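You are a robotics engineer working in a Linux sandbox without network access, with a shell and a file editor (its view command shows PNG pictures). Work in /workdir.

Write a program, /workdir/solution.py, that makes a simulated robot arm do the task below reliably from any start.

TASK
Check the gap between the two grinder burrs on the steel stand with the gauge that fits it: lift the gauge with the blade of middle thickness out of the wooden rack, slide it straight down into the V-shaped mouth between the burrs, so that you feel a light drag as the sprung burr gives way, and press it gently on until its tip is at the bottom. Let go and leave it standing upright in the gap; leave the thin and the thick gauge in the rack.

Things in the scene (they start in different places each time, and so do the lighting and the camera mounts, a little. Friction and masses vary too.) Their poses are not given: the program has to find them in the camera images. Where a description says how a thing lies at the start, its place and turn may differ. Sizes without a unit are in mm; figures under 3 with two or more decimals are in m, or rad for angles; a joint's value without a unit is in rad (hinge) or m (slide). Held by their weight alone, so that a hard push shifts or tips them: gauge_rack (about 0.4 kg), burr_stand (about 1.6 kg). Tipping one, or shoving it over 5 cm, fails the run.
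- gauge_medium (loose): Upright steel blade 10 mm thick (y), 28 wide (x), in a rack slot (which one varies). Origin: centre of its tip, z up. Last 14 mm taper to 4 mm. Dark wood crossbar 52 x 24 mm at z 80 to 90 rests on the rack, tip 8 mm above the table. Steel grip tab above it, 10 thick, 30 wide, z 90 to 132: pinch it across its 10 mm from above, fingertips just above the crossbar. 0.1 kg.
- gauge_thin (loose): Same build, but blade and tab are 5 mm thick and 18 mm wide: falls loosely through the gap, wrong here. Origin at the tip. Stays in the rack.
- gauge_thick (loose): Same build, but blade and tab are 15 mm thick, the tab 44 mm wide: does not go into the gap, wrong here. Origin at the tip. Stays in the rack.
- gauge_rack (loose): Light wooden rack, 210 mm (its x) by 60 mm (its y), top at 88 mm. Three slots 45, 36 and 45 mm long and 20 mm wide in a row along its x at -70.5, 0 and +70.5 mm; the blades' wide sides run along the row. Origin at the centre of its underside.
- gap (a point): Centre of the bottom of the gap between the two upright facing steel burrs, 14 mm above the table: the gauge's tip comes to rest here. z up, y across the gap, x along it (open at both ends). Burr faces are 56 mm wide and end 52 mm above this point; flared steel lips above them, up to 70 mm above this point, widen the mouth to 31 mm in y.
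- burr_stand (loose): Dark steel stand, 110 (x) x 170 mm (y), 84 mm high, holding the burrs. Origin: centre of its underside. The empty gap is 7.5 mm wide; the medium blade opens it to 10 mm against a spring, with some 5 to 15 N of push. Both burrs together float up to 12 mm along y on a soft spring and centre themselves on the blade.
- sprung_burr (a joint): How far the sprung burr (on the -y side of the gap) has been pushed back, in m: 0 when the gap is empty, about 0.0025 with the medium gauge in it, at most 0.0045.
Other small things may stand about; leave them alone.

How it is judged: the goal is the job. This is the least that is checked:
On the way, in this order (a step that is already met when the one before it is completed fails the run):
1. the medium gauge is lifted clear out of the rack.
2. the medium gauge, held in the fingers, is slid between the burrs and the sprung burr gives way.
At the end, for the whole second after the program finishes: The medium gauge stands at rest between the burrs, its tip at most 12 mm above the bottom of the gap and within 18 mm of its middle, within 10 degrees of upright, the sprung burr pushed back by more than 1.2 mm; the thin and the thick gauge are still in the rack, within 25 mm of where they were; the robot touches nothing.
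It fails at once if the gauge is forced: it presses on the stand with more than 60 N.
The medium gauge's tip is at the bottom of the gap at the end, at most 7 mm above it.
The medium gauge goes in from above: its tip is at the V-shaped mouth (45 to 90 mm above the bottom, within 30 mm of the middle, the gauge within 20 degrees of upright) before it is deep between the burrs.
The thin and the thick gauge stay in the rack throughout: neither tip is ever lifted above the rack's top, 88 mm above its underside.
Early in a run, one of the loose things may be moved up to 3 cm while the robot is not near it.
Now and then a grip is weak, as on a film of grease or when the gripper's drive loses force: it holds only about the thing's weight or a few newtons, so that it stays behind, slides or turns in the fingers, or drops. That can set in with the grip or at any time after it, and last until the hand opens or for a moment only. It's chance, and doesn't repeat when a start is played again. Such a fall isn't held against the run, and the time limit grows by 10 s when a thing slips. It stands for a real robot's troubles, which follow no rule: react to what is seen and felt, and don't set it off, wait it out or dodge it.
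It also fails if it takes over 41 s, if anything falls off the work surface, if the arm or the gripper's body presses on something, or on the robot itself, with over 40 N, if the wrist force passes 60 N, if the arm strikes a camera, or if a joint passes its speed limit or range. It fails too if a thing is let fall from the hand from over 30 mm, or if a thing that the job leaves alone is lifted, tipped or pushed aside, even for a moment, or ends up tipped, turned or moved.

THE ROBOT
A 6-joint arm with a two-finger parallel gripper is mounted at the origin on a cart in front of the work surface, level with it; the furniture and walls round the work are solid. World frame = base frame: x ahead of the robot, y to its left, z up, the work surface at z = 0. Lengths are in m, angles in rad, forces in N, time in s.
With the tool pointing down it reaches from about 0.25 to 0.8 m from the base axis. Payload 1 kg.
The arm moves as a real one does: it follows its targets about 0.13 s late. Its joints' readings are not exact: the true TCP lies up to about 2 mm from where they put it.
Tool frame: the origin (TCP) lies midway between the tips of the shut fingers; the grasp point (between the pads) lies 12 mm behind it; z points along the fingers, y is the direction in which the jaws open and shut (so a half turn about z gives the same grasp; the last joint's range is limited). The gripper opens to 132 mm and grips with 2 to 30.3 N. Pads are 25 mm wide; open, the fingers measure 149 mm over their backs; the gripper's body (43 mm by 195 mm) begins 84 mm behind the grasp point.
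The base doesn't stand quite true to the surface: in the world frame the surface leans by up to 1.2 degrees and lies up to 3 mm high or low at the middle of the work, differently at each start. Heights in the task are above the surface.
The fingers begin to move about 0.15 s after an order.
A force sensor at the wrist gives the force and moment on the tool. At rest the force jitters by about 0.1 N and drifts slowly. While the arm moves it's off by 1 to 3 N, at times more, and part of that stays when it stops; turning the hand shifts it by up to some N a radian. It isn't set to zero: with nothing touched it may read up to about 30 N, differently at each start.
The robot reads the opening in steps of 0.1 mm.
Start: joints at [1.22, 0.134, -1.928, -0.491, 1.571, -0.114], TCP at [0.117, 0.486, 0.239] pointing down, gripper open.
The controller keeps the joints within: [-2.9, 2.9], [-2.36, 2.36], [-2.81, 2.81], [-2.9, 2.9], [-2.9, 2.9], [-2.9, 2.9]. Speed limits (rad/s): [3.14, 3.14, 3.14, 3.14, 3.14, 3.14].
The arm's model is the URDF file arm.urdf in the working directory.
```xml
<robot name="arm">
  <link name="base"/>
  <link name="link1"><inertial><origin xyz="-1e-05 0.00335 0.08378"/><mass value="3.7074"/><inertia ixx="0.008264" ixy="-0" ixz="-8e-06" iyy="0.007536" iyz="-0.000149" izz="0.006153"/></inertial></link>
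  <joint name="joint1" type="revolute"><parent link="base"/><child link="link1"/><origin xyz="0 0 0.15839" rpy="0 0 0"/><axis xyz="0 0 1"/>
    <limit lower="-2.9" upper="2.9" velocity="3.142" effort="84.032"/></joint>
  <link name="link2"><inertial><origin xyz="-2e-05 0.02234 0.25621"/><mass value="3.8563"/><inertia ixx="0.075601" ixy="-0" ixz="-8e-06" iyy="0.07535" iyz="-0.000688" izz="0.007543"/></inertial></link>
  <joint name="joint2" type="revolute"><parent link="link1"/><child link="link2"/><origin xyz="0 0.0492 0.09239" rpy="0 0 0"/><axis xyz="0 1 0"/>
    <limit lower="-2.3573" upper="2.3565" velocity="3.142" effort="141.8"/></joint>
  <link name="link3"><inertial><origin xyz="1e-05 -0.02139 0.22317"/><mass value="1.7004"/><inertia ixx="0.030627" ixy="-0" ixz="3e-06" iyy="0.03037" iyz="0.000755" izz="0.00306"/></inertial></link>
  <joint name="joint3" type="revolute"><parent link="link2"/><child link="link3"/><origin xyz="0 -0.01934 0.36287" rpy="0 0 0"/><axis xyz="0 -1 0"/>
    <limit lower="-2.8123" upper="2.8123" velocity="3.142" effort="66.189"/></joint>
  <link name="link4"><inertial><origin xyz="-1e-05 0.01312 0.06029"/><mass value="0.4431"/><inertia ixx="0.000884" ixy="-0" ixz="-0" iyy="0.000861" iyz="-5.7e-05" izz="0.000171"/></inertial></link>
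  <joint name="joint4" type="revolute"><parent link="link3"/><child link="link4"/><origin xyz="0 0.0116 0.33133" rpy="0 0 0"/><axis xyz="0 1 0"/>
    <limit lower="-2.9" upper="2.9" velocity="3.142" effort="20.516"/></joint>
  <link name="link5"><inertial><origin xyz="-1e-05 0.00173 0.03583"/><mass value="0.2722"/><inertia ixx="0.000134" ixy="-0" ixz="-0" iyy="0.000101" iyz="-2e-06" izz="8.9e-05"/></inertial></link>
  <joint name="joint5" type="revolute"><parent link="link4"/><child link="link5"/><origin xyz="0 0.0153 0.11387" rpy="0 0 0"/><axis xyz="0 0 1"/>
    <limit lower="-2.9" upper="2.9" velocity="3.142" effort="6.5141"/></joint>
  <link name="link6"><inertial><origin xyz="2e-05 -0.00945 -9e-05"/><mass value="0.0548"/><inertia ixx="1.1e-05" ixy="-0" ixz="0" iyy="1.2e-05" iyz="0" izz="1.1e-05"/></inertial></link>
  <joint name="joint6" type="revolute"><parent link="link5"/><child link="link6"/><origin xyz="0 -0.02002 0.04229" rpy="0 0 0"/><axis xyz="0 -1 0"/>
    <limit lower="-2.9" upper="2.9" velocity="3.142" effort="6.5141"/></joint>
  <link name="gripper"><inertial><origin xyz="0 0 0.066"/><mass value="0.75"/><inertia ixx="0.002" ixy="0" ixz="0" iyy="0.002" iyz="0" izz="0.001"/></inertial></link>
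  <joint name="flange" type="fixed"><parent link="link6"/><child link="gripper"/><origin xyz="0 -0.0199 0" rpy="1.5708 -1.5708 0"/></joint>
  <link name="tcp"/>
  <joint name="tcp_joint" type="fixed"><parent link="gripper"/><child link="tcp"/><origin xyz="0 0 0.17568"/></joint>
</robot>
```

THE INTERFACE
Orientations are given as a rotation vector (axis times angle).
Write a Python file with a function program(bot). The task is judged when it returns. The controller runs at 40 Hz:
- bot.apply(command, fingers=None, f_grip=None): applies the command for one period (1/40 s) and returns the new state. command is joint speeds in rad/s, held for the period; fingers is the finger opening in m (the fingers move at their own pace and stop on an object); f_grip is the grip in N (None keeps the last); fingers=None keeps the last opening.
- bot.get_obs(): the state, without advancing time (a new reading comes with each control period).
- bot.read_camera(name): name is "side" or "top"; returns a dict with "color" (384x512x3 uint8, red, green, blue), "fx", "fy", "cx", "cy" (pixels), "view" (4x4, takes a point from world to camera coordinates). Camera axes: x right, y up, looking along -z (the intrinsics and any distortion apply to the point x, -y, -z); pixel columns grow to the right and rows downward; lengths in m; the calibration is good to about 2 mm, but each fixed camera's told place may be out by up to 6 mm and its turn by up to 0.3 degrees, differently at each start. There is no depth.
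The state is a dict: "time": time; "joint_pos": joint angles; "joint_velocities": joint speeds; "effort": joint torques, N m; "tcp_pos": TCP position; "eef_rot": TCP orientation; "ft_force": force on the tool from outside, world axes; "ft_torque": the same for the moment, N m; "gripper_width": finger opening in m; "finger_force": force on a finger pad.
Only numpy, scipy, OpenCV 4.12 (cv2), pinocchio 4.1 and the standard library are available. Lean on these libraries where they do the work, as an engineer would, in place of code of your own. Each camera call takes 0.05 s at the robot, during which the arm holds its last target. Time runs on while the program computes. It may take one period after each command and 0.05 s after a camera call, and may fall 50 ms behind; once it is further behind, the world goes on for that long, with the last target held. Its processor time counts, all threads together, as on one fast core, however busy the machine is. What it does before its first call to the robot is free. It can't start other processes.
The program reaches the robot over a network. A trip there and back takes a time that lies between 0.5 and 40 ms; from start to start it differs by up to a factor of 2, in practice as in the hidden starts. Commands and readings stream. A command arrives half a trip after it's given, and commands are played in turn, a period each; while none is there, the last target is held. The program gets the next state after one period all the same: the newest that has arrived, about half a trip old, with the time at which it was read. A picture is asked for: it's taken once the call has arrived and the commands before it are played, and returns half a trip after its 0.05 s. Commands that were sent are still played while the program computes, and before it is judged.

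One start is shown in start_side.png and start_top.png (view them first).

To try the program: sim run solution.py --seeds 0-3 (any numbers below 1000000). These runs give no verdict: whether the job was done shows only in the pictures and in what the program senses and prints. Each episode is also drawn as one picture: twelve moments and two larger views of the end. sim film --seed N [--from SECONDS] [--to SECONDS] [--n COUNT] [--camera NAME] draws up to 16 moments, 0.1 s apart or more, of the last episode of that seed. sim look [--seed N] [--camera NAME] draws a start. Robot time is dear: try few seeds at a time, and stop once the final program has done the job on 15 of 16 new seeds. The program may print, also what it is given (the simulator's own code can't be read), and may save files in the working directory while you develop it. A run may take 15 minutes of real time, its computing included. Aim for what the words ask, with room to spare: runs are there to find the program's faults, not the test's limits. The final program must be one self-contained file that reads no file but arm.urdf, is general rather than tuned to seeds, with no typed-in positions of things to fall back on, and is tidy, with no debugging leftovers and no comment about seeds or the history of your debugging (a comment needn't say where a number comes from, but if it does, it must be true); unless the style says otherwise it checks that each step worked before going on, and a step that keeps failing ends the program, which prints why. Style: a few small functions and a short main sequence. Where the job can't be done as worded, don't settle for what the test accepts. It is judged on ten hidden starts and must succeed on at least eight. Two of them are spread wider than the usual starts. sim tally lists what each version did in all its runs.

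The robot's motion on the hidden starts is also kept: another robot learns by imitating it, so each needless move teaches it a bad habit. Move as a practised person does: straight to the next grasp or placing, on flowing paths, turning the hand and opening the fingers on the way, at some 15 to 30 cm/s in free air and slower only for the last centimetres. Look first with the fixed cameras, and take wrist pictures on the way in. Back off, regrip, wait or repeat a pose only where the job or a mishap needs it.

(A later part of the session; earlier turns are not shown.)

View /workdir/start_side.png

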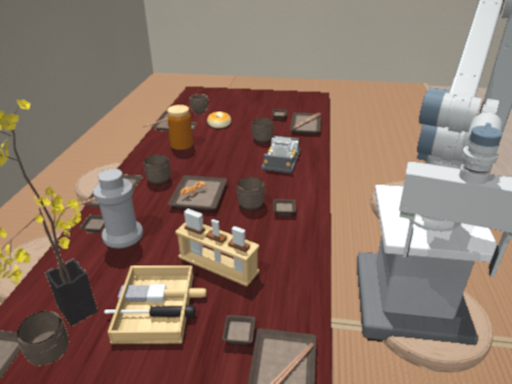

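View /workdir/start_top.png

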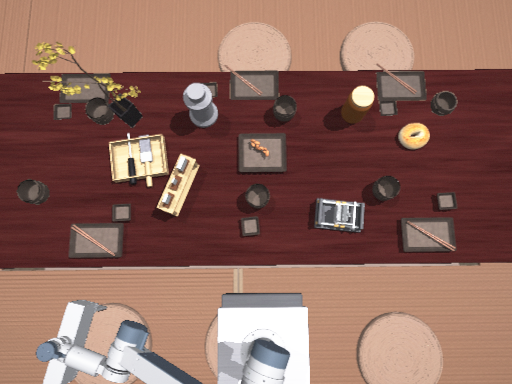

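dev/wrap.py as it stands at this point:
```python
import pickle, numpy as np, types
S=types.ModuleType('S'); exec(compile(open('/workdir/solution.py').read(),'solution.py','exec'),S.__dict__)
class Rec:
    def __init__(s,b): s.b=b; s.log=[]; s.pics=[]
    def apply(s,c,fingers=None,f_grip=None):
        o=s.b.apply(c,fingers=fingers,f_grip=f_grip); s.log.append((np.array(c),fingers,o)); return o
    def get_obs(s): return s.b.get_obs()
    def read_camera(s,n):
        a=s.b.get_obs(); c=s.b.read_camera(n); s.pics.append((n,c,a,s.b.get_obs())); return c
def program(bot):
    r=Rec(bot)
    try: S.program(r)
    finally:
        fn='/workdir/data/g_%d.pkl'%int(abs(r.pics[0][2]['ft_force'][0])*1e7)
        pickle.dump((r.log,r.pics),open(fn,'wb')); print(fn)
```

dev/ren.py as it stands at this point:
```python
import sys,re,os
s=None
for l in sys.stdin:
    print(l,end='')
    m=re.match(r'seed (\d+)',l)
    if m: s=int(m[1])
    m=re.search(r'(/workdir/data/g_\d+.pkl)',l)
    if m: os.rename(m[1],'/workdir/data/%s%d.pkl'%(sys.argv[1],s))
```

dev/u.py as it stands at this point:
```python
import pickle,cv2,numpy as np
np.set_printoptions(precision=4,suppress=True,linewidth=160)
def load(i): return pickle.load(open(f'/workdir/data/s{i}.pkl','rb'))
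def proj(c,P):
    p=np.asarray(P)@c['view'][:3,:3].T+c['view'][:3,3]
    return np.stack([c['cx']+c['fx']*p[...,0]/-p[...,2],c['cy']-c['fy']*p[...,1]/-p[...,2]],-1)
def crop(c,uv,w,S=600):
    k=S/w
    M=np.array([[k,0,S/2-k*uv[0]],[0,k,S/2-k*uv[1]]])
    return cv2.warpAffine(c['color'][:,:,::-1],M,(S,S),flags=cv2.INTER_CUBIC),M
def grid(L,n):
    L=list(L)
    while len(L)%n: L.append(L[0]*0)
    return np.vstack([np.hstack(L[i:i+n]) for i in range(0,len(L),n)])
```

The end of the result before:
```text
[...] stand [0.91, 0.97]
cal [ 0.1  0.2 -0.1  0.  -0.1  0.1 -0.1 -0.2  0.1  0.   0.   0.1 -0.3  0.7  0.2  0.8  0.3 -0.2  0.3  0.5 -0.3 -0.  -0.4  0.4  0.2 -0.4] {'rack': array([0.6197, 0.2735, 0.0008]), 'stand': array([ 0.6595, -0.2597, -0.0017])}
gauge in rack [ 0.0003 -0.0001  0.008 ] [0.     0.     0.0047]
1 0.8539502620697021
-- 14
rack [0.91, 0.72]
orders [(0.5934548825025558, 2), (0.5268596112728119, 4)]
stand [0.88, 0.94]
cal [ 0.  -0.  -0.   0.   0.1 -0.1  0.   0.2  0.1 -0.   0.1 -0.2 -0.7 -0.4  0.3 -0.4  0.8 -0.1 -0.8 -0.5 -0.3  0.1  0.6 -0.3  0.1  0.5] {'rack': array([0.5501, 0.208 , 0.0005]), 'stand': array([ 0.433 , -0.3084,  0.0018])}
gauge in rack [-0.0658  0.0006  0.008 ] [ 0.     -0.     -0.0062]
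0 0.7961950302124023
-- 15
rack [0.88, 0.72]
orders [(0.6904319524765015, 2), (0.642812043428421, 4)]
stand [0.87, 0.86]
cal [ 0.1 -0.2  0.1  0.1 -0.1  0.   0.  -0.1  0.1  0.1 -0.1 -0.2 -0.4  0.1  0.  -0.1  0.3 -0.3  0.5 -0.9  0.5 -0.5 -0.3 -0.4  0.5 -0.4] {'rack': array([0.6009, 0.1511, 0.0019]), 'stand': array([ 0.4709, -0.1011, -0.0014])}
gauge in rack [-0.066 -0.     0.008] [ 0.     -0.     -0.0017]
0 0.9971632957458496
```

```bash
cd /workdir; sim run dev/wrap.py --seeds 0-1 | python dev/ren.py r; cat > dev/tr.py <<'E'
import sys
from u import *
log,pics=pickle.load(open(f'/workdir/data/r{sys.argv[1]}.pkl','rb'))
t0,t1,k=float(sys.argv[2]),float(sys.argv[3]),int(sys.argv[4])
for c,f,o in log[::k]:
    if t0<=o['time']<=t1: print('%.3f'%o['time'],(o['tcp_pos']*1e3).round(1),o['ft_force'].round(1),o['ft_torque'].round(2),f,round(o['gripper_width']*1e3,1),round(o['finger_force'],1))
E
cd dev; python tr.py 0 2.5 20 2
```

```text
seed 0: ran (12.02 s, 0.61 s of it while the program computed)
  peaks (forces smoothed over 0.04 s; joint_speed as a share of its limit): {'wrist_N': 7.86, 'joint_speed': 0.2}
  printed:
    rack [0.94, 0.68]
    orders [(0.6806154847145081, 0), (0.5550281405448914, 1)]
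    stand [0.93, 0.96]
    cal [ 0.2  0.  -0.1  0.2 -0.1 -0.2  0.2 -0.1  0.   0.4 -0.1 -0.3 -0.3  1.  -0.5  0.8  0.1 -0.8  0.2 -1.4  0.3 -0.7  0.2 -0.5  0.8 -0.4] {'rack': array([0.5213, 0.1721, 0.0033]), 'stand': array([ 0.5319, -0.2858, -0.0015])}
    gauge in rack [ 0.0001 -0.001   0.008 ] [0.     0.     0.0084]
    track rack side 0.67 [0.     0.0007 0.    ] 0.004020851136253075
    cal [ 0.3 -0.1  0.1  0.3  0.  -0.1  0.1  0.1  0.3  0.6 -0.1  0.1 -0.5 -0.2  0.  -0.8 -0.2  1.  -0.5  0.5  0.  -1.2  0.2 -1.4 -0.  -1.2  0.   0.2  1.3  0.2] {'rack': array([0.5219, 0.1725, 0.005 ]), 'stand': array([ 0.5325, -0.2848,  0.0009])}
    track stand top 0.94 [ 0.0034 -0.016   0.    ] 0.0043868225181647935
    grip 3.7667 0.009855000000000001 29.95032638311386
    in hand 0.76 [ 0.001  -0.      0.0024] [0.     0.0214 0.    ]
    track stand side 0.93 [ 0.0005 -0.0002  0.    ] -0.005005517293944634
    seated 9.6417 [ 0.0008 -0.0004  0.009 ]
    end [0.0014 0.0004 0.0137] [ 0.0044 -0.0144 -0.    ]
    /workdir/data/g_41363412.pkl
seed 1: ran (11.46 s, 0.6 s of it while the program computed)
  peaks (forces smoothed over 0.04 s; joint_speed as a share of its limit): {'wrist_N': 18.35, 'joint_speed': 0.33}
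  printed:
    rack [0.85, 0.79]
    orders [(0.6483749449253082, 1), (0.6104189157485962, 0)]
    stand [0.86, 0.94]
    cal [ 0.1 -0.1  0.1  0.1  0.2  0.1 -0.1  0.3 -0.  -0.   0.  -0.3 -0.7 -0.3  0.  -0.3  0.9  0.1 -0.1 -0.3 -0.   0.6 -0.  -0.5  0.3  1.2] {'rack': array([0.5715, 0.2231, 0.0012]), 'stand': array([ 0.4333, -0.0421,  0.0047])}
    gauge in rack [0.0658 0.0004 0.008 ] [0.     0.     0.0216]
    track rack side 0.77 [0.0006 0.0003 0.    ] 0.01616613392400761
    cal [ 0.  -0.   0.   0.1  0.2  0.2 -0.2  0.3  0.1  0.3  0.2 -0.3 -0.1 -0.7 -0.2  0.1 -1.  -0.5 -0.6 -0.6  0.8 -0.3 -0.  -0.3 -0.7  0.5 -0.4 -0.5  0.2  1.1] {'rack': array([0.5731, 0.2231, 0.0009]), 'stand': array([ 0.4349, -0.0427,  0.0043])}
    track stand top 0.88 [ 0.0249 -0.0102  0.    ] -0.0006619561233975843
    grip 4.0333 0.009855000000000001 29.948972761631012
    in hand 0.76 [ 0.0019 -0.     -0.001 ] [0.     0.0195 0.    ]
    track stand side 0.93 [-0.0001  0.      0.    ] 0.0013198115327630797
    seated 9.0833 [ 0.0032 -0.002   0.0135]
    end [ 0.0013 -0.0004  0.0128] [0.0113 0.0411 0.    ]
    /workdir/data/g_11333934.pkl
seed 0 drawn, picture: /workdir/pics/film_24_0.png
seed 1 drawn, picture: /workdir/pics/film_24_1.png
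2 run
2.533 [475.6 207.5 205.9] [  5.2   5.  -12.7] [ 0.04 -0.23 -0.07] 0.04 40.0 0.0
2.633 [495.  192.4 196.3] [  8.3   4.2 -13.4] [-0.   -0.32 -0.05] 0.04 40.0 0.0
2.683 [501.2 187.1 191.5] [  7.1   4.8 -13.8] [ 0.01 -0.24 -0.07] 0.04 40.0 0.0
2.733 [506.9 182.7 186.6] [  7.7   5.4 -13.7] [ 0.03 -0.24 -0.07] 0.04 40.0 0.0
2.783 [512.2 178.8 180.6] [  8.2   5.  -13.8] [ 0.02 -0.27 -0.07] 0.04 40.0 0.0
2.833 [516.4 175.6 173.3] [  7.5   5.2 -13.3] [ 0.   -0.24 -0.07] 0.04 40.0 0.0
2.883 [519.9 173.5 166.4] [  7.6   4.1 -13.3] [ 0.02 -0.23 -0.07] 0.04 40.0 0.0
2.933 [522.5 172.5 160.3] [  7.8   5.3 -13. ] [ 0.01 -0.27 -0.08] 0.04 40.0 0.0
2.983 [523.6 172.1 154. ] [  7.3   4.4 -12.9] [ 0.04 -0.24 -0.05] 0.04 40.0 0.0
3.033 [523.9 171.9 147.8] [  7.7   4.6 -12.4] [ 0.02 -0.23 -0.06] 0.04 40.0 0.0
3.083 [524.  171.9 141.6] [  7.6   5.6 -12.8] [ 0.04 -0.23 -0.07] 0.04 40.0 0.0
3.133 [524.  171.9 135.6] [  7.1   4.8 -13.2] [ 0.02 -0.23 -0.07] 0.04 40.0 0.0
3.183 [524.1 171.9 129.7] [  7.1   4.6 -13.4] [ 0.03 -0.22 -0.06] 0.04 40.0 0.0
3.233 [524.  171.9 124. ] [  7.5   4.6 -13.5] [ 0.02 -0.23 -0.07] 0.04 40.0 0.0
3.283 [523.8 171.8 118.8] [  7.4   4.9 -13.4] [ 0.03 -0.23 -0.07] 0.04 40.0 0.0
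3.333 [523.4 171.7 114.3] [  7.4   4.8 -13.7] [ 0.05 -0.22 -0.07] 0.04 40.0 0.0
3.383 [522.8 171.6 110.8] [  7.1   4.9 -13.7] [ 0.04 -0.23 -0.07] 0.04 40.0 0.0
3.433 [522.5 171.5 108.6] [  6.9   5.  -13.4] [ 0.02 -0.21 -0.06] 0.0 40.0 0.0
3.483 [522.4 171.5 107.6] [  6.9   5.3 -13.2] [ 0.05 -0.23 -0.07] 0.0 40.0 0.0
3.692 [522.4 171.5 106.9] [  6.9   5.1 -13.2] [ 0.05 -0.22 -0.07] 0.0 17.7 0.0
3.742 [522.3 171.5 106.7] [  6.4   5.8 -12.2] [ 0.23 -0.15 -0.06] 0.0 9.9 29.9
3.792 [522.4 171.4 106.7] [  6.6   5.4 -11.5] [ 0.14 -0.11 -0.07] 0.0 9.9 30.0
3.842 [522.4 171.4 106.7] [  6.8   5.6 -11.9] [ 0.19 -0.18 -0.06] 0.0 9.9 29.9
3.892 [522.4 171.4 106.7] [  7.3   5.7 -11.5] [ 0.18 -0.26 -0.07] 0.0 9.9 29.9
3.942 [521.7 171.1 106.7] [  8.1   5.7 -10.8] [ 0.16 -0.54 -0.07] 0.0 9.9 29.9
3.992 [519.3 170.5 107.3] [  6.8   5.5 -15. ] [ 0.03 -0.21 -0.07] 0.0 9.9 30.0
4.042 [517.9 170.2 111. ] [  7.5   5.2 -15.4] [ 0.1  -0.38 -0.06] 0.0 9.9 30.0
4.092 [517.9 170.2 118. ] [  7.3   4.7 -14.8] [ 0.04 -0.26 -0.08] 0.0 9.9 30.0
4.142 [518.3 170.3 126.7] [  7.1   4.1 -14.9] [ 0.06 -0.24 -0.06] 0.0 9.9 30.0
4.192 [518.9 170.4 136.2] [  7.7   4.2 -14.2] [ 0.05 -0.24 -0.06] 0.0 9.9 30.0
4.242 [519.2 170.5 145.9] [  7.4   4.5 -13.8] [ 0.03 -0.26 -0.08] 0.0 9.9 30.0
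4.292 [519.5 170.5 155.5] [  7.    5.1 -14.2] [ 0.04 -0.24 -0.08] 0.0 9.9 30.0
4.342 [519.6 170.5 165. ] [  6.7   4.6 -14.9] [ 0.03 -0.23 -0.07] 0.0 9.9 30.0
4.392 [519.6 170.4 174.6] [  6.6   5.9 -14.5] [ 0.06 -0.23 -0.08] 0.0 9.9 30.0
4.442 [519.8 169.3 184.1] [  7.2   5.2 -14.3] [ 0.09 -0.23 -0.08] 0.0 9.9 30.0
4.492 [520.1 166.7 193.5] [  7.4   6.2 -14.4] [ 0.11 -0.23 -0.08] 0.0 9.9 30.0
4.542 [520.5 161.9 202.3] [  7.6   6.8 -14.4] [ 0.13 -0.23 -0.07] 0.0 9.9 30.0
4.592 [521.  154.6 210.1] [  7.5   5.9 -14.4] [ 0.11 -0.22 -0.06] 0.0 9.9 30.0
4.642 [521.5 144.8 216.6] [  7.9   5.7 -14. ] [ 0.1  -0.22 -0.07] 0.0 9.9 30.0
4.692 [522.1 133.2 221.9] [  6.5   4.5 -13.7] [ 0.09 -0.21 -0.06] 0.0 9.9 30.0
4.742 [523.3 120.5 226.7] [  7.4   4.4 -13.8] [ 0.04 -0.23 -0.06] 0.0 9.9 30.0
4.792 [524.7 107.2 230.8] [  7.    4.9 -14.2] [ 0.06 -0.24 -0.06] 0.0 9.9 30.0
4.842 [525.6  93.6 234. ] [  7.2   4.6 -13.8] [ 0.04 -0.23 -0.05] 0.0 9.9 30.0
4.892 [526.1  79.8 236.2] [  7.5   4.7 -13.5] [ 0.06 -0.23 -0.05] 0.0 9.9 30.0
4.942 [526.4  65.9 237.8] [  7.8   5.  -13.4] [ 0.04 -0.21 -0.06] 0.0 9.9 30.0
4.992 [526.7  52.1 239.1] [  8.2   4.9 -14. ] [ 0.03 -0.22 -0.05] 0.0 9.9 30.0
5.042 [527.1  38.2 240.4] [  7.3   4.2 -14.4] [ 0.05 -0.24 -0.06] 0.0 9.9 30.0
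5.092 [527.3  24.3 241.2] [  6.8   4.7 -15. ] [ 0.02 -0.22 -0.06] 0.0 9.9 30.0
5.142 [527.1  10.5 241.4] [  5.7   3.7 -16. ] [ 0.01 -0.23 -0.07] 0.0 9.9 30.0
5.192 [526.6  -3.3 241.1] [  6.9   3.  -14.7] [ 0.02 -0.22 -0.07] 0.0 9.9 30.0
5.242 [526.2 -17.  241.3] [  7.6   3.4 -14.4] [ 0.02 -0.18 -0.07] 0.0 9.9 30.0
5.292 [526.5 -30.8 242.7] [  7.8   3.6 -14.9] [ 0.   -0.2  -0.05] 0.0 10.0 15.9
5.342 [527.2 -44.7 244.6] [  7.2   4.3 -13.6] [ 0.01 -0.19 -0.03] 0.0 10.0 13.3
5.392 [527.8 -58.6 245.8] [  6.9   4.8 -14.7] [ 0.02 -0.21 -0.06] 0.0 10.0 13.1
5.442 [528.3 -72.5 246.3] [  7.    4.1 -13.6] [ 0.   -0.19 -0.05] 0.0 10.0 13.0
5.492 [528.7 -86.3 246.3] [  6.9   3.4 -13.3] [ 0.02 -0.19 -0.05] 0.0 10.0 13.0
5.542 [ 529.1 -100.2  246.1] [  7.2   4.2 -13.3] [ 0.01 -0.2  -0.05] 0.0 10.0 13.0
5.592 [ 529.5 -114.   245.7] [  6.4   4.4 -13.4] [ 0.01 -0.18 -0.05] 0.0 10.0 13.0
5.642 [ 530.  -127.9  245.3] [  6.4   3.6 -14. ] [-0.   -0.19 -0.05] 0.0 10.0 13.0
5.692 [ 530.5 -141.8  244.8] [  7.6   3.9 -12.9] [-0.   -0.18 -0.04] 0.0 10.0 13.0
5.742 [ 530.9 -155.6  244.1] [  7.6   3.1 -13.2] [ 0.01 -0.18 -0.06] 0.0 10.0 13.0
5.792 [ 531.4 -169.5  243.3] [  7.6   2.6 -13.5] [ 0.   -0.19 -0.05] 0.0 10.0 13.0
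5.842 [ 531.9 -183.3  242.2] [  7.8   2.8 -14.4] [ 0.01 -0.18 -0.05] 0.0 10.0 13.0
5.892 [ 532.3 -197.1  240.9] [  7.3   2.3 -13.2] [-0.01 -0.17 -0.05] 0.0 10.0 13.0
5.942 [ 532.8 -210.9  239.3] [  8.1   3.4 -13.5] [-0.01 -0.19 -0.04] 0.0 10.0 13.0
5.992 [ 533.2 -224.7  237.4] [  8.2   3.9 -13.5] [ 0.01 -0.17 -0.03] 0.0 10.0 13.0
6.042 [ 533.5 -238.3  234.9] [  7.8   2.9 -13.3] [-0.01 -0.16 -0.03] 0.0 10.0 13.0
6.142 [ 533.8 -263.5  227.7] [  6.8   2.1 -13.9] [-0.11 -0.18 -0.04] 0.0 10.0 13.0
6.192 [ 534.  -272.4  224.3] [  6.9   2.1 -13.8] [-0.05 -0.16 -0.05] 0.0 10.0 13.0
6.242 [ 534.6 -280.3  220.6] [  6.5   2.9 -13.5] [-0.02 -0.16 -0.06] 0.0 10.0 13.0
6.292 [ 535.3 -287.5  215.8] [  6.6   2.1 -13. ] [-0.02 -0.18 -0.03] 0.0 10.0 13.0
6.342 [ 535.5 -293.5  209.6] [  6.9   2.3 -13.4] [-0.05 -0.17 -0.04] 0.0 10.0 13.0
6.392 [ 536.  -298.   203.1] [  6.9   2.3 -14.7] [-0.05 -0.14 -0.06] 0.0 10.0 13.0
6.442 [ 537.  -301.   197.5] [  7.1   2.6 -14.4] [-0.04 -0.19 -0.03] 0.0 10.0 13.0
6.492 [ 537.3 -302.3  191.8] [  6.6   2.7 -14.5] [-0.02 -0.17 -0.04] 0.0 10.0 13.0
6.542 [ 537.2 -302.5  186.2] [  6.7   2.4 -14.1] [-0.01 -0.16 -0.04] 0.0 10.0 13.0
6.592 [ 536.9 -302.3  181.1] [  6.9   2.8 -14.6] [ 0.   -0.17 -0.04] 0.0 10.0 13.0
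6.642 [ 536.7 -302.2  176.9] [  7.2   3.  -14.3] [ 0.   -0.16 -0.05] 0.0 10.0 13.0
6.692 [ 536.6 -302.1  173.7] [  7.9   3.2 -14.2] [ 0.01 -0.16 -0.05] 0.0 10.0 13.0
6.742 [ 536.7 -302.2  171.3] [  7.   3. -14.] [ 0.01 -0.15 -0.04] 0.0 10.0 13.0
6.792 [ 536.9 -302.3  169.3] [  6.9   2.9 -14.1] [-0.01 -0.16 -0.05] 0.0 10.0 13.0
6.842 [ 537.  -302.3  167.4] [  7.3   3.  -14. ] [ 0.01 -0.16 -0.03] 0.0 10.0 13.0
6.892 [ 537.  -302.3  165.4] [  7.2   3.  -13.3] [ 0.02 -0.16 -0.06] 0.0 10.0 13.0
6.942 [ 536.9 -302.3  163.3] [  7.1   3.1 -13.7] [ 0.01 -0.15 -0.05] 0.0 10.0 13.0
6.992 [ 536.9 -302.3  161.1] [  7.2   3.  -14. ] [ 0.   -0.15 -0.03] 0.0 10.0 13.0
7.042 [ 536.8 -302.3  159. ] [  7.1   2.8 -13.9] [ 0.   -0.16 -0.05] 0.0 10.0 13.0
7.092 [ 536.8 -302.2  156.9] [  6.8   3.4 -13.7] [-0.   -0.14 -0.04] 0.0 10.0 13.0
7.142 [ 536.8 -302.2  154.9] [  7.    3.4 -13.4] [ 0.01 -0.16 -0.04] 0.0 10.0 13.0
7.192 [ 536.8 -302.2  152.9] [  7.4   3.7 -13.6] [ 0.09 -0.19 -0.04] 0.0 10.0 13.0
7.242 [ 536.8 -302.2  150.9] [  7.2   3.3 -13.2] [-0.05 -0.11 -0.03] 0.0 10.0 13.0
7.292 [ 537.1 -302.4  149.4] [  7.    3.  -12.2] [ 0.04 -0.15 -0.04] 0.0 10.0 13.0
7.342 [ 537.3 -302.6  147.9] [ 7.   2.8 -9.8] [ 0.05 -0.02 -0.04] 0.0 9.9 30.0
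7.392 [ 537.6 -302.8  146.3] [ 6.9  3.1 -8.9] [-0.01 -0.09 -0.03] 0.0 9.9 30.0
7.442 [ 537.7 -302.9  144.6] [ 7.   3.1 -9.3] [-0.06 -0.14 -0.03] 0.0 9.9 30.0
7.492 [ 537.7 -302.8  142.6] [  7.8   3.  -10.1] [-0.09 -0.27 -0.03] 0.0 9.9 30.0
7.542 [ 537.2 -302.5  139.8] [  7.9   3.5 -11.8] [-0.02 -0.3  -0.03] 0.0 9.9 30.0
7.592 [ 536.7 -302.3  137.1] [  7.6   3.1 -12.1] [ 0.   -0.24 -0.01] 0.0 9.9 30.0
7.642 [ 536.4 -302.3  134.7] [  7.3   3.  -12. ] [ 0.01 -0.2  -0.01] 0.0 9.9 30.0
7.692 [ 536.3 -302.3  132.6] [  7.    3.3 -11.6] [ 0.03 -0.19  0.  ] 0.0 9.9 30.0
7.742 [ 536.4 -302.3  130.7] [  7.1   3.4 -11.8] [ 0.06 -0.17 -0.  ] 0.0 9.9 30.0
7.792 [ 536.4 -302.4  128.8] [  7.2   3.5 -11.7] [ 0.07 -0.17  0.01] 0.0 9.9 30.0
7.842 [ 536.5 -302.4  126.9] [  7.3   3.2 -11.5] [ 0.06 -0.17  0.  ] 0.0 9.9 30.0
7.892 [ 536.5 -302.4  125. ] [  7.4   3.3 -11.5] [ 0.09 -0.19  0.  ] 0.0 9.9 30.0
7.942 [ 536.5 -302.4  123.1] [  7.    3.1 -11.6] [ 0.09 -0.2  -0.  ] 0.0 9.9 30.0
7.992 [ 536.5 -302.4  121.2] [  6.7   2.6 -11.8] [ 0.08 -0.2   0.02] 0.0 9.9 30.0
8.042 [ 536.5 -302.4  119.6] [  7.3   3.2 -11.9] [ 0.09 -0.22  0.01] 0.0 9.9 30.0
8.092 [ 536.5 -302.4  118.2] [  7.2   3.3 -11.6] [ 0.11 -0.23  0.  ] 0.0 9.9 30.0
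8.142 [ 536.4 -302.4  117.1] [  7.    3.  -11.7] [ 0.1  -0.22  0.02] 0.0 9.9 30.0
8.192 [ 536.5 -302.4  116.3] [  7.1   3.1 -11.7] [ 0.14 -0.19  0.02] 0.0 9.9 30.0
8.242 [ 536.5 -302.4  115.8] [  6.9   3.  -11.5] [ 0.14 -0.17 -0.01] 0.0 9.9 30.0
8.292 [ 536.5 -302.4  115.4] [  6.9   3.  -11.6] [ 0.14 -0.14  0.01] 0.0 9.9 30.0
8.342 [ 536.5 -302.4  115.1] [  6.7   2.9 -11.2] [ 0.14 -0.15  0.01] 0.0 9.9 30.0
8.392 [ 536.6 -302.4  114.7] [  6.8   2.9 -11.4] [ 0.14 -0.18  0.01] 0.0 9.9 30.0
8.442 [ 536.6 -302.5  114.3] [  6.7   3.  -11.5] [ 0.15 -0.18  0.01] 0.0 9.9 30.0
8.492 [ 536.6 -302.5  113.9] [  7.1   3.  -11.5] [ 0.15 -0.18  0.01] 0.0 9.9 30.0
8.542 [ 536.6 -302.5  113.6] [  7.2   3.2 -11.7] [ 0.16 -0.19  0.  ] 0.0 9.9 30.0
8.592 [ 536.6 -302.5  113.1] [  7.2   3.1 -11.8] [ 0.14 -0.19  0.01] 0.0 9.9 30.0
8.642 [ 536.6 -302.5  112.7] [  7.    2.8 -11.7] [ 0.15 -0.22  0.01] 0.0 9.9 30.0
8.692 [ 536.6 -302.5  112.3] [  7.1   3.  -11.7] [ 0.15 -0.22  0.  ] 0.0 9.9 30.0
8.742 [ 536.6 -302.5  111.9] [  7.3   3.  -11.6] [ 0.17 -0.21  0.03] 0.0 9.9 30.0
8.792 [ 536.6 -302.5  111.5] [  7.4   3.  -11.7] [ 0.15 -0.23  0.01] 0.0 9.9 30.0
8.842 [ 536.6 -302.5  111.1] [  7.1   3.1 -11.8] [ 0.14 -0.21 -0.  ] 0.0 9.9 30.0
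8.892 [ 536.6 -302.5  110.7] [  7.1   3.  -11.7] [ 0.15 -0.21  0.02] 0.0 9.9 30.0
8.942 [ 536.6 -302.5  110.3] [  6.9   2.8 -11.7] [ 0.14 -0.22  0.02] 0.0 9.9 30.0
8.992 [ 536.6 -302.4  109.9] [  7.    2.7 -11.4] [ 0.15 -0.2   0.02] 0.0 9.9 30.0
9.042 [ 536.6 -302.5  109.5] [  6.9   2.7 -11.6] [ 0.15 -0.21  0.  ] 0.0 9.9 30.0
9.092 [ 536.6 -302.4  109.1] [  6.8   2.7 -11.6] [ 0.14 -0.2   0.01] 0.0 9.9 30.0
9.142 [ 536.6 -302.4  108.7] [  7.1   2.9 -11.6] [ 0.14 -0.21 -0.  ] 0.0 9.9 30.0
9.192 [ 536.6 -302.4  108.3] [  7.1   2.6 -11.6] [ 0.15 -0.22  0.  ] 0.0 9.9 30.0
9.242 [ 536.6 -302.4  107.9] [  7.    2.9 -11.6] [ 0.15 -0.2   0.01] 0.0 9.9 30.0
9.292 [ 536.6 -302.4  107.5] [  7.3   2.8 -11.6] [ 0.16 -0.21 -0.  ] 0.0 9.9 30.0
9.342 [ 536.6 -302.4  107.1] [  7.3   3.1 -11.6] [ 0.17 -0.23 -0.  ] 0.0 9.9 30.0
9.392 [ 536.6 -302.4  106.7] [  7.    3.1 -11.6] [ 0.17 -0.22  0.03] 0.0 9.9 30.0
9.442 [ 536.6 -302.4  106.3] [  7.    3.  -11.5] [ 0.15 -0.22  0.01] 0.0 9.9 30.0
9.492 [ 536.6 -302.4  105.9] [  7.1   2.9 -11.8] [ 0.17 -0.23  0.01] 0.0 9.9 30.0
9.542 [ 536.6 -302.4  105.5] [  7.3   2.8 -12. ] [ 0.16 -0.23 -0.  ] 0.0 9.9 30.0
9.592 [ 536.7 -302.5  105.4] [ 5.3  3.9 -7.3] [0.46 0.28 0.01] 0.0 9.9 30.0
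9.642 [ 536.8 -302.6  105.4] [ 4.3  4.4 -5.9] [0.62 0.56 0.01] 0.0 9.9 30.0
9.692 [ 536.9 -302.7  105.4] [ 4.   4.4 -5.9] [0.62 0.62 0.02] 0.04 9.9 30.0
9.742 [ 536.9 -302.7  105.4] [ 3.7  4.3 -6.1] [0.62 0.63 0.03] 0.04 9.9 30.0
9.792 [ 536.9 -302.7  105.4] [ 3.8  4.4 -6.1] [0.61 0.61 0.03] 0.04 9.9 30.0
9.842 [ 536.8 -302.6  105.1] [  7.5   3.  -12.9] [ 0.   -0.18 -0.05] 0.04 15.1 0.0
9.892 [ 536.7 -302.6  105.1] [  6.9   2.9 -13.4] [ 0.01 -0.14 -0.06] 0.04 24.8 0.0
9.942 [ 536.7 -302.6  105.1] [  7.2   3.  -13.1] [-0.03 -0.18 -0.05] 0.04 34.3 0.0
9.992 [ 536.7 -302.6  105.1] [  7.1   2.8 -12.8] [ 0.01 -0.17 -0.03] 0.04 38.1 0.0
10.042 [ 536.7 -302.6  105.1] [  7.    2.8 -12.8] [-0.01 -0.16 -0.05] 0.04 39.3 0.0
10.092 [ 536.4 -302.4  104.9] [  7.6   2.8 -12.8] [-0.01 -0.18 -0.04] 0.04 39.7 0.0
10.142 [ 535.2 -301.5  105.2] [  7.5   3.3 -14.3] [-0.02 -0.19 -0.05] 0.04 40.0 0.0
10.192 [ 534.1 -300.8  107.9] [  6.7   3.8 -14.3] [ 0.   -0.14 -0.05] 0.04 40.0 0.0
10.242 [ 534.  -300.7  114.1] [  6.1   4.1 -13.7] [ 0.01 -0.17 -0.04] 0.04 40.0 0.0
10.292 [ 534.6 -301.1  122.7] [  7.1   2.9 -13.3] [ 0.   -0.17 -0.04] 0.04 40.0 0.0
10.342 [ 535.2 -301.5  132.3] [  6.9   2.6 -13.9] [-0.01 -0.16 -0.05] 0.04 40.0 0.0
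10.392 [ 535.6 -301.8  141.8] [  7.2   3.4 -13.6] [-0.   -0.16 -0.02] 0.04 40.0 0.0
10.442 [ 535.9 -302.   150.8] [  6.8   4.  -12.9] [ 0.01 -0.15 -0.03] 0.04 40.0 0.0
10.492 [ 536.2 -302.2  158.7] [  7.4   2.5 -12.8] [-0.   -0.15 -0.05] 0.04 40.0 0.0
10.542 [ 536.3 -302.3  164.9] [  7.8   2.7 -12.4] [-0.   -0.17 -0.06] 0.04 40.0 0.0
10.592 [ 536.5 -302.4  169.4] [  7.3   3.2 -12.5] [-0.   -0.16 -0.05] 0.04 40.0 0.0
```

View /workdir/pics/film_24_0.png

```bash
cd /workdir/dev; python tr.py 1 3.4 4.8 2; python tr.py 1 6.2 9.8 2
```

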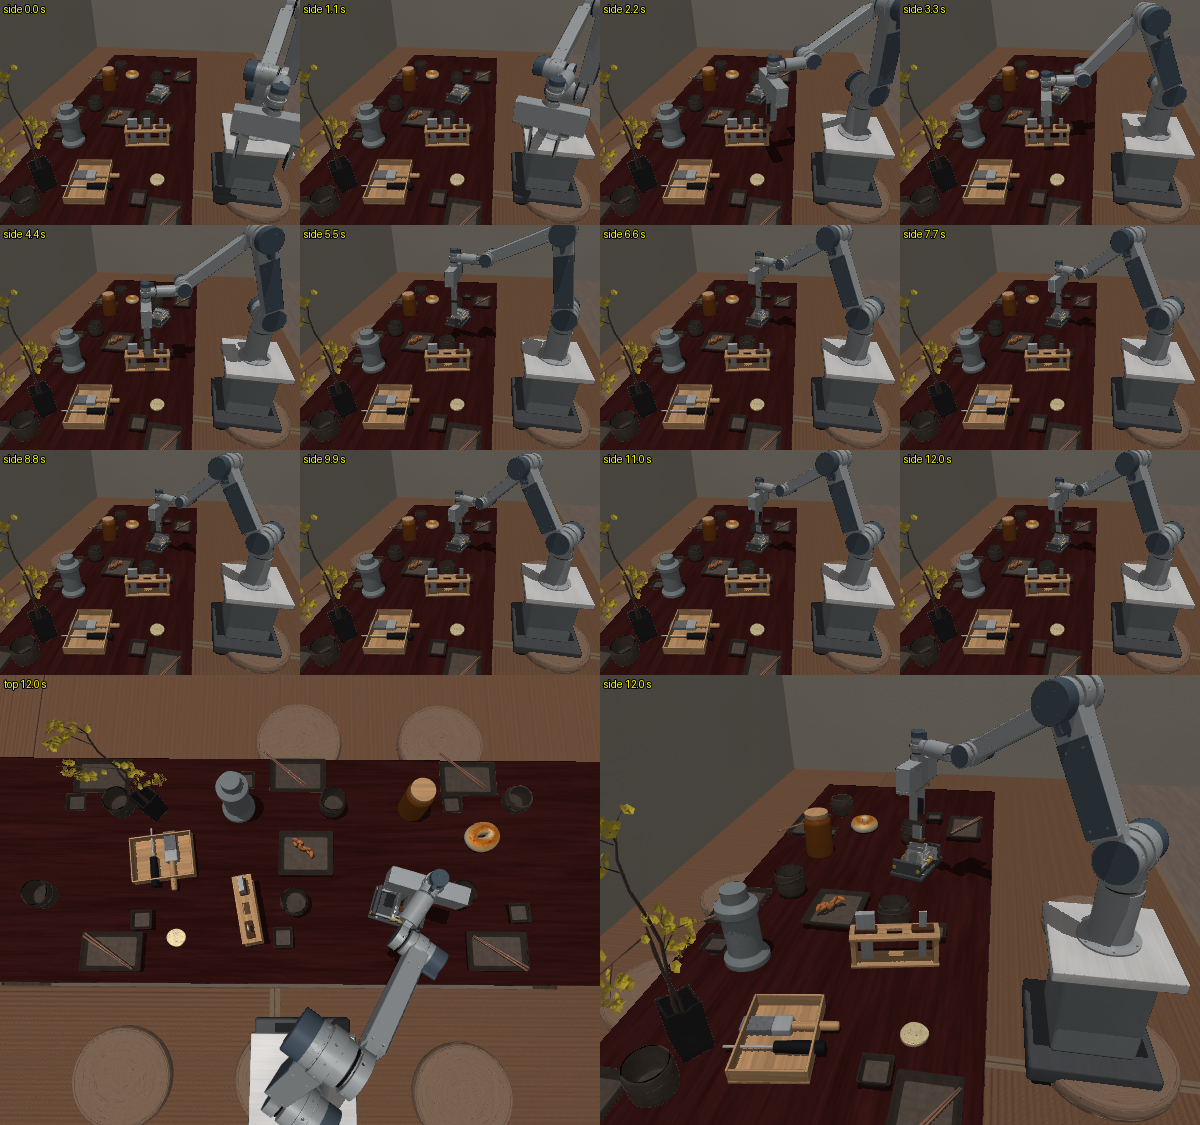

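```text
3.400 [636.6 207.6 128.8] [-2.4 -7.3 -3.3] [-0.03  0.06 -0.14] 0.04 40.0 0.0
3.450 [636.2 207.5 122.1] [-2.6 -6.7 -3. ] [-0.    0.07 -0.11] 0.04 40.0 0.0
3.500 [635.8 207.4 116.1] [-2.7 -6.7 -4.2] [-0.01  0.07 -0.13] 0.04 40.0 0.0
3.550 [635.6 207.4 111.3] [-2.5 -6.5 -4.2] [-0.01  0.06 -0.12] 0.04 40.0 0.0
3.600 [635.4 207.3 107.7] [-2.4 -7.  -4.4] [-0.01  0.07 -0.11] 0.04 40.0 0.0
3.650 [635.4 207.3 105.6] [-2.6 -6.9 -4.2] [-0.    0.06 -0.11] 0.04 40.0 0.0
3.700 [635.4 207.4 104.6] [-2.6 -7.  -4. ] [-0.01  0.09 -0.13] 0.0 40.0 0.0
3.750 [635.7 207.4 104.5] [-2.2 -6.7 -3.7] [-0.01  0.07 -0.11] 0.0 40.0 0.0
3.983 [636.1 207.2 104.7] [-2.2 -8.1 -4.4] [-0.27  0.   -0.14] 0.0 9.9 29.9
4.033 [636.  207.1 104.7] [-2.6 -6.3 -2.7] [ 0.06  0.06 -0.12] 0.0 9.9 29.9
4.083 [636.1 207.1 104.7] [-2.9 -6.4 -2.6] [ 0.02  0.11 -0.13] 0.0 9.9 29.9
4.133 [636.1 207.1 104.7] [-2.9 -6.4 -2.7] [ 0.04  0.1  -0.13] 0.0 9.9 29.9
4.183 [636.  207.1 104.7] [-1.9 -6.4 -0.9] [ 0.03 -0.09 -0.11] 0.0 9.9 29.9
4.233 [634.9 206.8 104.7] [-1.4 -6.9 -2.4] [-0.02 -0.14 -0.12] 0.0 9.9 29.9
4.283 [632.5 206.2 105.8] [-2.8 -6.6 -5.8] [-0.03  0.1  -0.12] 0.0 9.9 30.0
4.333 [631.7 206.  110.8] [-2.2 -7.  -5.4] [-0.03 -0.11 -0.12] 0.0 9.9 30.0
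4.383 [632.2 206.  119.2] [-2.6 -6.3 -4.3] [-0.    0.08 -0.11] 0.0 9.9 30.0
4.433 [632.9 206.2 129. ] [-2.4 -7.  -4.1] [ 0.01  0.07 -0.11] 0.0 9.9 30.0
4.483 [633.5 206.3 139. ] [-2.3 -6.5 -4. ] [-0.    0.07 -0.12] 0.0 9.9 30.0
4.533 [633.8 206.4 148.8] [-2.  -6.7 -3.9] [-0.01  0.08 -0.12] 0.0 9.9 30.0
4.583 [633.9 206.4 158.4] [-2.3 -7.4 -3.7] [-0.01  0.06 -0.13] 0.0 9.9 30.0
4.633 [633.8 206.4 167.8] [-1.2 -6.8 -4.3] [ 0.    0.06 -0.11] 0.0 9.9 30.0
4.683 [633.6 206.2 177.4] [-2.  -7.3 -4.8] [ 0.03  0.04 -0.12] 0.0 9.9 30.0
4.733 [632.9 205.  187.2] [-1.7 -6.3 -3.6] [ 0.04  0.04 -0.13] 0.0 9.9 30.0
4.783 [631.3 202.3 196.8] [-2.7 -6.9 -5.2] [ 0.03  0.1  -0.12] 0.0 9.9 30.0
6.233 [459.8 -52.2 194.1] [-1.8 -7.1 -4.3] [-0.06  0.08 -0.12] 0.0 9.9 30.0
6.283 [459.7 -52.3 189.1] [-1.6 -7.7 -4.6] [-0.04  0.09 -0.14] 0.0 9.9 30.0
6.333 [459.6 -52.3 184.8] [-1.8 -7.7 -4.8] [-0.04  0.08 -0.13] 0.0 9.9 30.0
6.383 [459.6 -52.4 181.1] [-1.8 -7.6 -4.4] [-0.02  0.07 -0.13] 0.0 9.9 30.0
6.433 [459.6 -52.4 178. ] [-1.2 -7.2 -4.2] [-0.04  0.08 -0.11] 0.0 9.9 30.0
6.483 [459.6 -52.4 175.3] [-1.2 -7.9 -4.7] [-0.03  0.08 -0.13] 0.0 9.9 30.0
6.533 [459.6 -52.4 173. ] [-1.3 -7.6 -4.2] [-0.05  0.07 -0.12] 0.0 9.9 30.0
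6.583 [459.7 -52.4 170.8] [-1.6 -7.6 -3.9] [-0.03  0.07 -0.12] 0.0 9.9 30.0
6.633 [459.7 -52.4 168.7] [-1.2 -7.8 -4. ] [-0.04  0.09 -0.13] 0.0 9.9 30.0
6.683 [459.6 -52.4 166.5] [-2.  -8.  -4.1] [-0.02  0.06 -0.13] 0.0 9.9 30.0
6.733 [459.6 -52.3 164.4] [-1.6 -8.3 -3.9] [-0.04  0.07 -0.13] 0.0 9.9 30.0
6.783 [459.5 -52.3 162.3] [-1.8 -7.5 -4.3] [-0.05  0.08 -0.13] 0.0 9.9 30.0
6.833 [459.5 -52.3 160.3] [-1.5 -7.6 -4.6] [-0.12  0.05 -0.12] 0.0 9.9 29.9
6.883 [459.5 -52.3 158.2] [-1.3 -7.6 -4.3] [-0.05  0.06 -0.14] 0.0 9.9 30.0
6.933 [459.6 -52.3 156.3] [-2.3 -7.1 -0.5] [ 0.07  0.21 -0.15] 0.0 9.9 30.0
6.983 [460.2 -52.5 154.9] [-1.8 -8.   0.2] [-0.1   0.21 -0.14] 0.0 9.9 29.9
7.033 [460.5 -52.6 153.3] [-1.4 -8.1  0.4] [-0.11  0.11 -0.13] 0.0 9.9 29.9
7.083 [460.6 -52.6 151.5] [-1.8 -7.9  1.6] [-0.08  0.07 -0.14] 0.0 9.9 29.9
7.133 [460.3 -52.5 149.2] [-1.4 -7.3 -1.2] [-0.04 -0.05 -0.14] 0.0 9.9 29.9
7.183 [459.7 -52.4 146.5] [-1.6 -7.7 -2.4] [-0.08 -0.02 -0.15] 0.0 9.9 29.9
7.233 [459.3 -52.3 144.1] [-1.3 -8.2 -2.4] [-0.08  0.02 -0.14] 0.0 9.9 29.9
7.283 [459.2 -52.3 142. ] [-1.4 -8.3 -2.2] [-0.06  0.05 -0.14] 0.0 9.9 30.0
7.333 [459.2 -52.3 140. ] [-1.7 -8.  -1.7] [-0.06  0.06 -0.16] 0.0 9.9 30.0
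7.383 [459.3 -52.3 138.1] [-1.7 -8.2 -1.8] [-0.03  0.07 -0.17] 0.0 9.9 30.0
7.433 [459.3 -52.3 136.2] [-1.6 -7.7 -1.9] [-0.02  0.08 -0.16] 0.0 9.9 30.0
7.483 [459.3 -52.3 134.2] [-1.5 -7.8 -1.7] [-0.01  0.07 -0.16] 0.0 9.9 30.0
7.533 [459.3 -52.3 132.3] [-1.6 -7.9 -2.1] [ 0.    0.08 -0.15] 0.0 9.9 30.0
7.583 [459.4 -52.3 130.3] [-1.6 -7.9 -1.9] [-0.    0.06 -0.16] 0.0 9.9 30.0
7.633 [459.4 -52.3 128.4] [-1.3 -8.  -2. ] [ 0.    0.08 -0.16] 0.0 9.9 30.0
7.683 [459.4 -52.3 126.4] [-1.3 -8.5 -1.7] [ 0.02  0.07 -0.14] 0.0 9.9 30.0
7.733 [459.3 -52.3 124.6] [-1.4 -8.1 -1.5] [ 0.04  0.07 -0.16] 0.0 9.9 30.0
7.783 [459.3 -52.3 122.9] [-1.4 -8.3 -1.6] [ 0.04  0.07 -0.16] 0.0 9.9 30.0
7.833 [459.2 -52.3 121.4] [-1.7 -7.7 -1.8] [ 0.04  0.08 -0.16] 0.0 9.9 30.0
7.883 [459.2 -52.3 120.4] [-1.3 -7.9 -2.2] [ 0.05  0.08 -0.16] 0.0 9.9 30.0
7.933 [459.2 -52.3 119.6] [-1.5 -8.2 -1.9] [ 0.05  0.09 -0.16] 0.0 9.9 30.0
7.983 [459.2 -52.3 119.1] [-1.4 -8.1 -1.7] [ 0.07  0.1  -0.17] 0.0 9.9 30.0
8.033 [459.3 -52.3 118.7] [-1.6 -7.9 -1.8] [ 0.05  0.16 -0.17] 0.0 9.9 30.0
8.083 [459.3 -52.3 118.3] [-1.6 -7.9 -1.7] [ 0.06  0.15 -0.15] 0.0 9.9 30.0
8.133 [459.4 -52.3 118. ] [-1.5 -7.8 -1.8] [ 0.06  0.14 -0.16] 0.0 9.9 30.0
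8.183 [459.4 -52.3 117.6] [-1.4 -7.8 -1.8] [ 0.07  0.14 -0.16] 0.0 9.9 30.0
8.233 [459.4 -52.3 117.2] [-1.5 -7.5 -2. ] [ 0.08  0.12 -0.16] 0.0 9.9 30.0
8.283 [459.4 -52.3 116.8] [-1.8 -7.7 -1.7] [ 0.09  0.1  -0.17] 0.0 9.9 30.0
8.333 [459.4 -52.3 116.4] [-1.5 -7.9 -1.8] [ 0.09  0.11 -0.16] 0.0 9.9 30.0
8.383 [459.5 -52.3 116. ] [-1.6 -7.9 -1.6] [ 0.08  0.1  -0.15] 0.0 9.9 30.0
8.433 [459.4 -52.3 115.6] [-1.5 -7.7 -2. ] [ 0.07  0.09 -0.17] 0.0 9.9 30.0
8.483 [459.5 -52.3 115.2] [-1.4 -7.8 -2. ] [ 0.08  0.09 -0.17] 0.0 9.9 30.0
8.533 [459.4 -52.3 114.8] [-1.7 -7.9 -1.9] [ 0.06  0.08 -0.17] 0.0 9.9 30.0
8.583 [459.4 -52.3 114.4] [-1.5 -7.8 -2. ] [ 0.07  0.07 -0.18] 0.0 9.9 30.0
8.633 [459.4 -52.3 114. ] [-1.6 -7.7 -1.8] [ 0.09  0.09 -0.18] 0.0 9.9 30.0
8.683 [459.4 -52.3 113.6] [-1.5 -7.9 -2. ] [ 0.08  0.1  -0.17] 0.0 9.9 30.0
8.733 [459.6 -52.3 113.4] [-3.4 -7.4  3.1] [ 0.19  0.64 -0.16] 0.0 9.9 30.0
8.783 [459.9 -52.4 113.4] [-4.8 -7.4  5.5] [ 0.15  1.   -0.16] 0.0 9.9 30.0
8.833 [460.1 -52.5 113.4] [-5.2 -7.9  6.9] [ 0.1   1.09 -0.16] 0.0 9.9 30.0
8.883 [460.4 -52.6 113.3] [-5.5 -7.9  8.4] [ 0.09  1.17 -0.18] 0.0 9.9 30.0
8.933 [460.8 -52.7 113.3] [-5.9 -7.8  9.8] [ 0.11  1.21 -0.16] 0.0 9.9 30.0
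8.983 [461.1 -52.7 113.3] [-6.  -7.7 11.4] [ 0.12  1.31 -0.18] 0.0 9.9 30.0
9.033 [461.4 -52.8 113.3] [-5.9 -7.8 12.5] [ 0.17  1.35 -0.16] 0.0 9.9 30.0
9.083 [461.8 -52.9 113.2] [-6.1 -7.7 14.5] [ 0.18  1.44 -0.16] 0.0 9.9 30.1
9.133 [462.  -53.  113.2] [-6.1 -7.8 13.9] [ 0.2   1.36 -0.15] 0.04 9.9 30.1
9.183 [462.  -53.  113.2] [-6.1 -7.8 12.5] [ 0.17  1.39 -0.17] 0.04 9.9 30.1
9.233 [462.1 -53.  113.2] [-5.6 -7.9 11. ] [ 0.16  1.25 -0.17] 0.04 9.9 30.0
9.283 [461.8 -52.9 112.9] [-1.  -7.5 -2.5] [-0.03  0.01 -0.12] 0.04 15.1 0.0
9.333 [461.7 -52.9 112.9] [-1.6 -7.6 -3. ] [-0.03  0.08 -0.12] 0.04 24.8 0.0
9.383 [461.6 -52.8 112.8] [-2.  -7.7 -3.5] [-0.01  0.08 -0.12] 0.04 34.3 0.0
9.433 [461.6 -52.8 112.8] [-1.7 -7.7 -3.7] [-0.03  0.08 -0.12] 0.04 38.1 0.0
9.483 [461.5 -52.8 112.7] [-1.4 -7.7 -3.3] [-0.03  0.07 -0.13] 0.04 39.3 0.0
9.533 [460.4 -52.5 112.3] [-1.7 -7.5 -3.9] [-0.03  0.05 -0.13] 0.04 39.7 0.0
9.583 [458.8 -52.2 113.2] [-1.8 -7.1 -3.8] [-0.03  0.08 -0.12] 0.04 40.0 0.0
9.633 [458.1 -52.  116.9] [-2.2 -7.9 -4.3] [-0.06  0.08 -0.13] 0.04 40.0 0.0
9.683 [458.3 -52.1 123.1] [-1.1 -8.1 -3.9] [-0.04  0.08 -0.12] 0.04 40.0 0.0
9.733 [458.8 -52.2 131.1] [-1.1 -7.9 -3.6] [-0.03  0.05 -0.12] 0.04 40.0 0.0
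9.783 [459.4 -52.3 140.1] [-1.5 -8.3 -2.9] [-0.04  0.08 -0.12] 0.04 40.0 0.0
```

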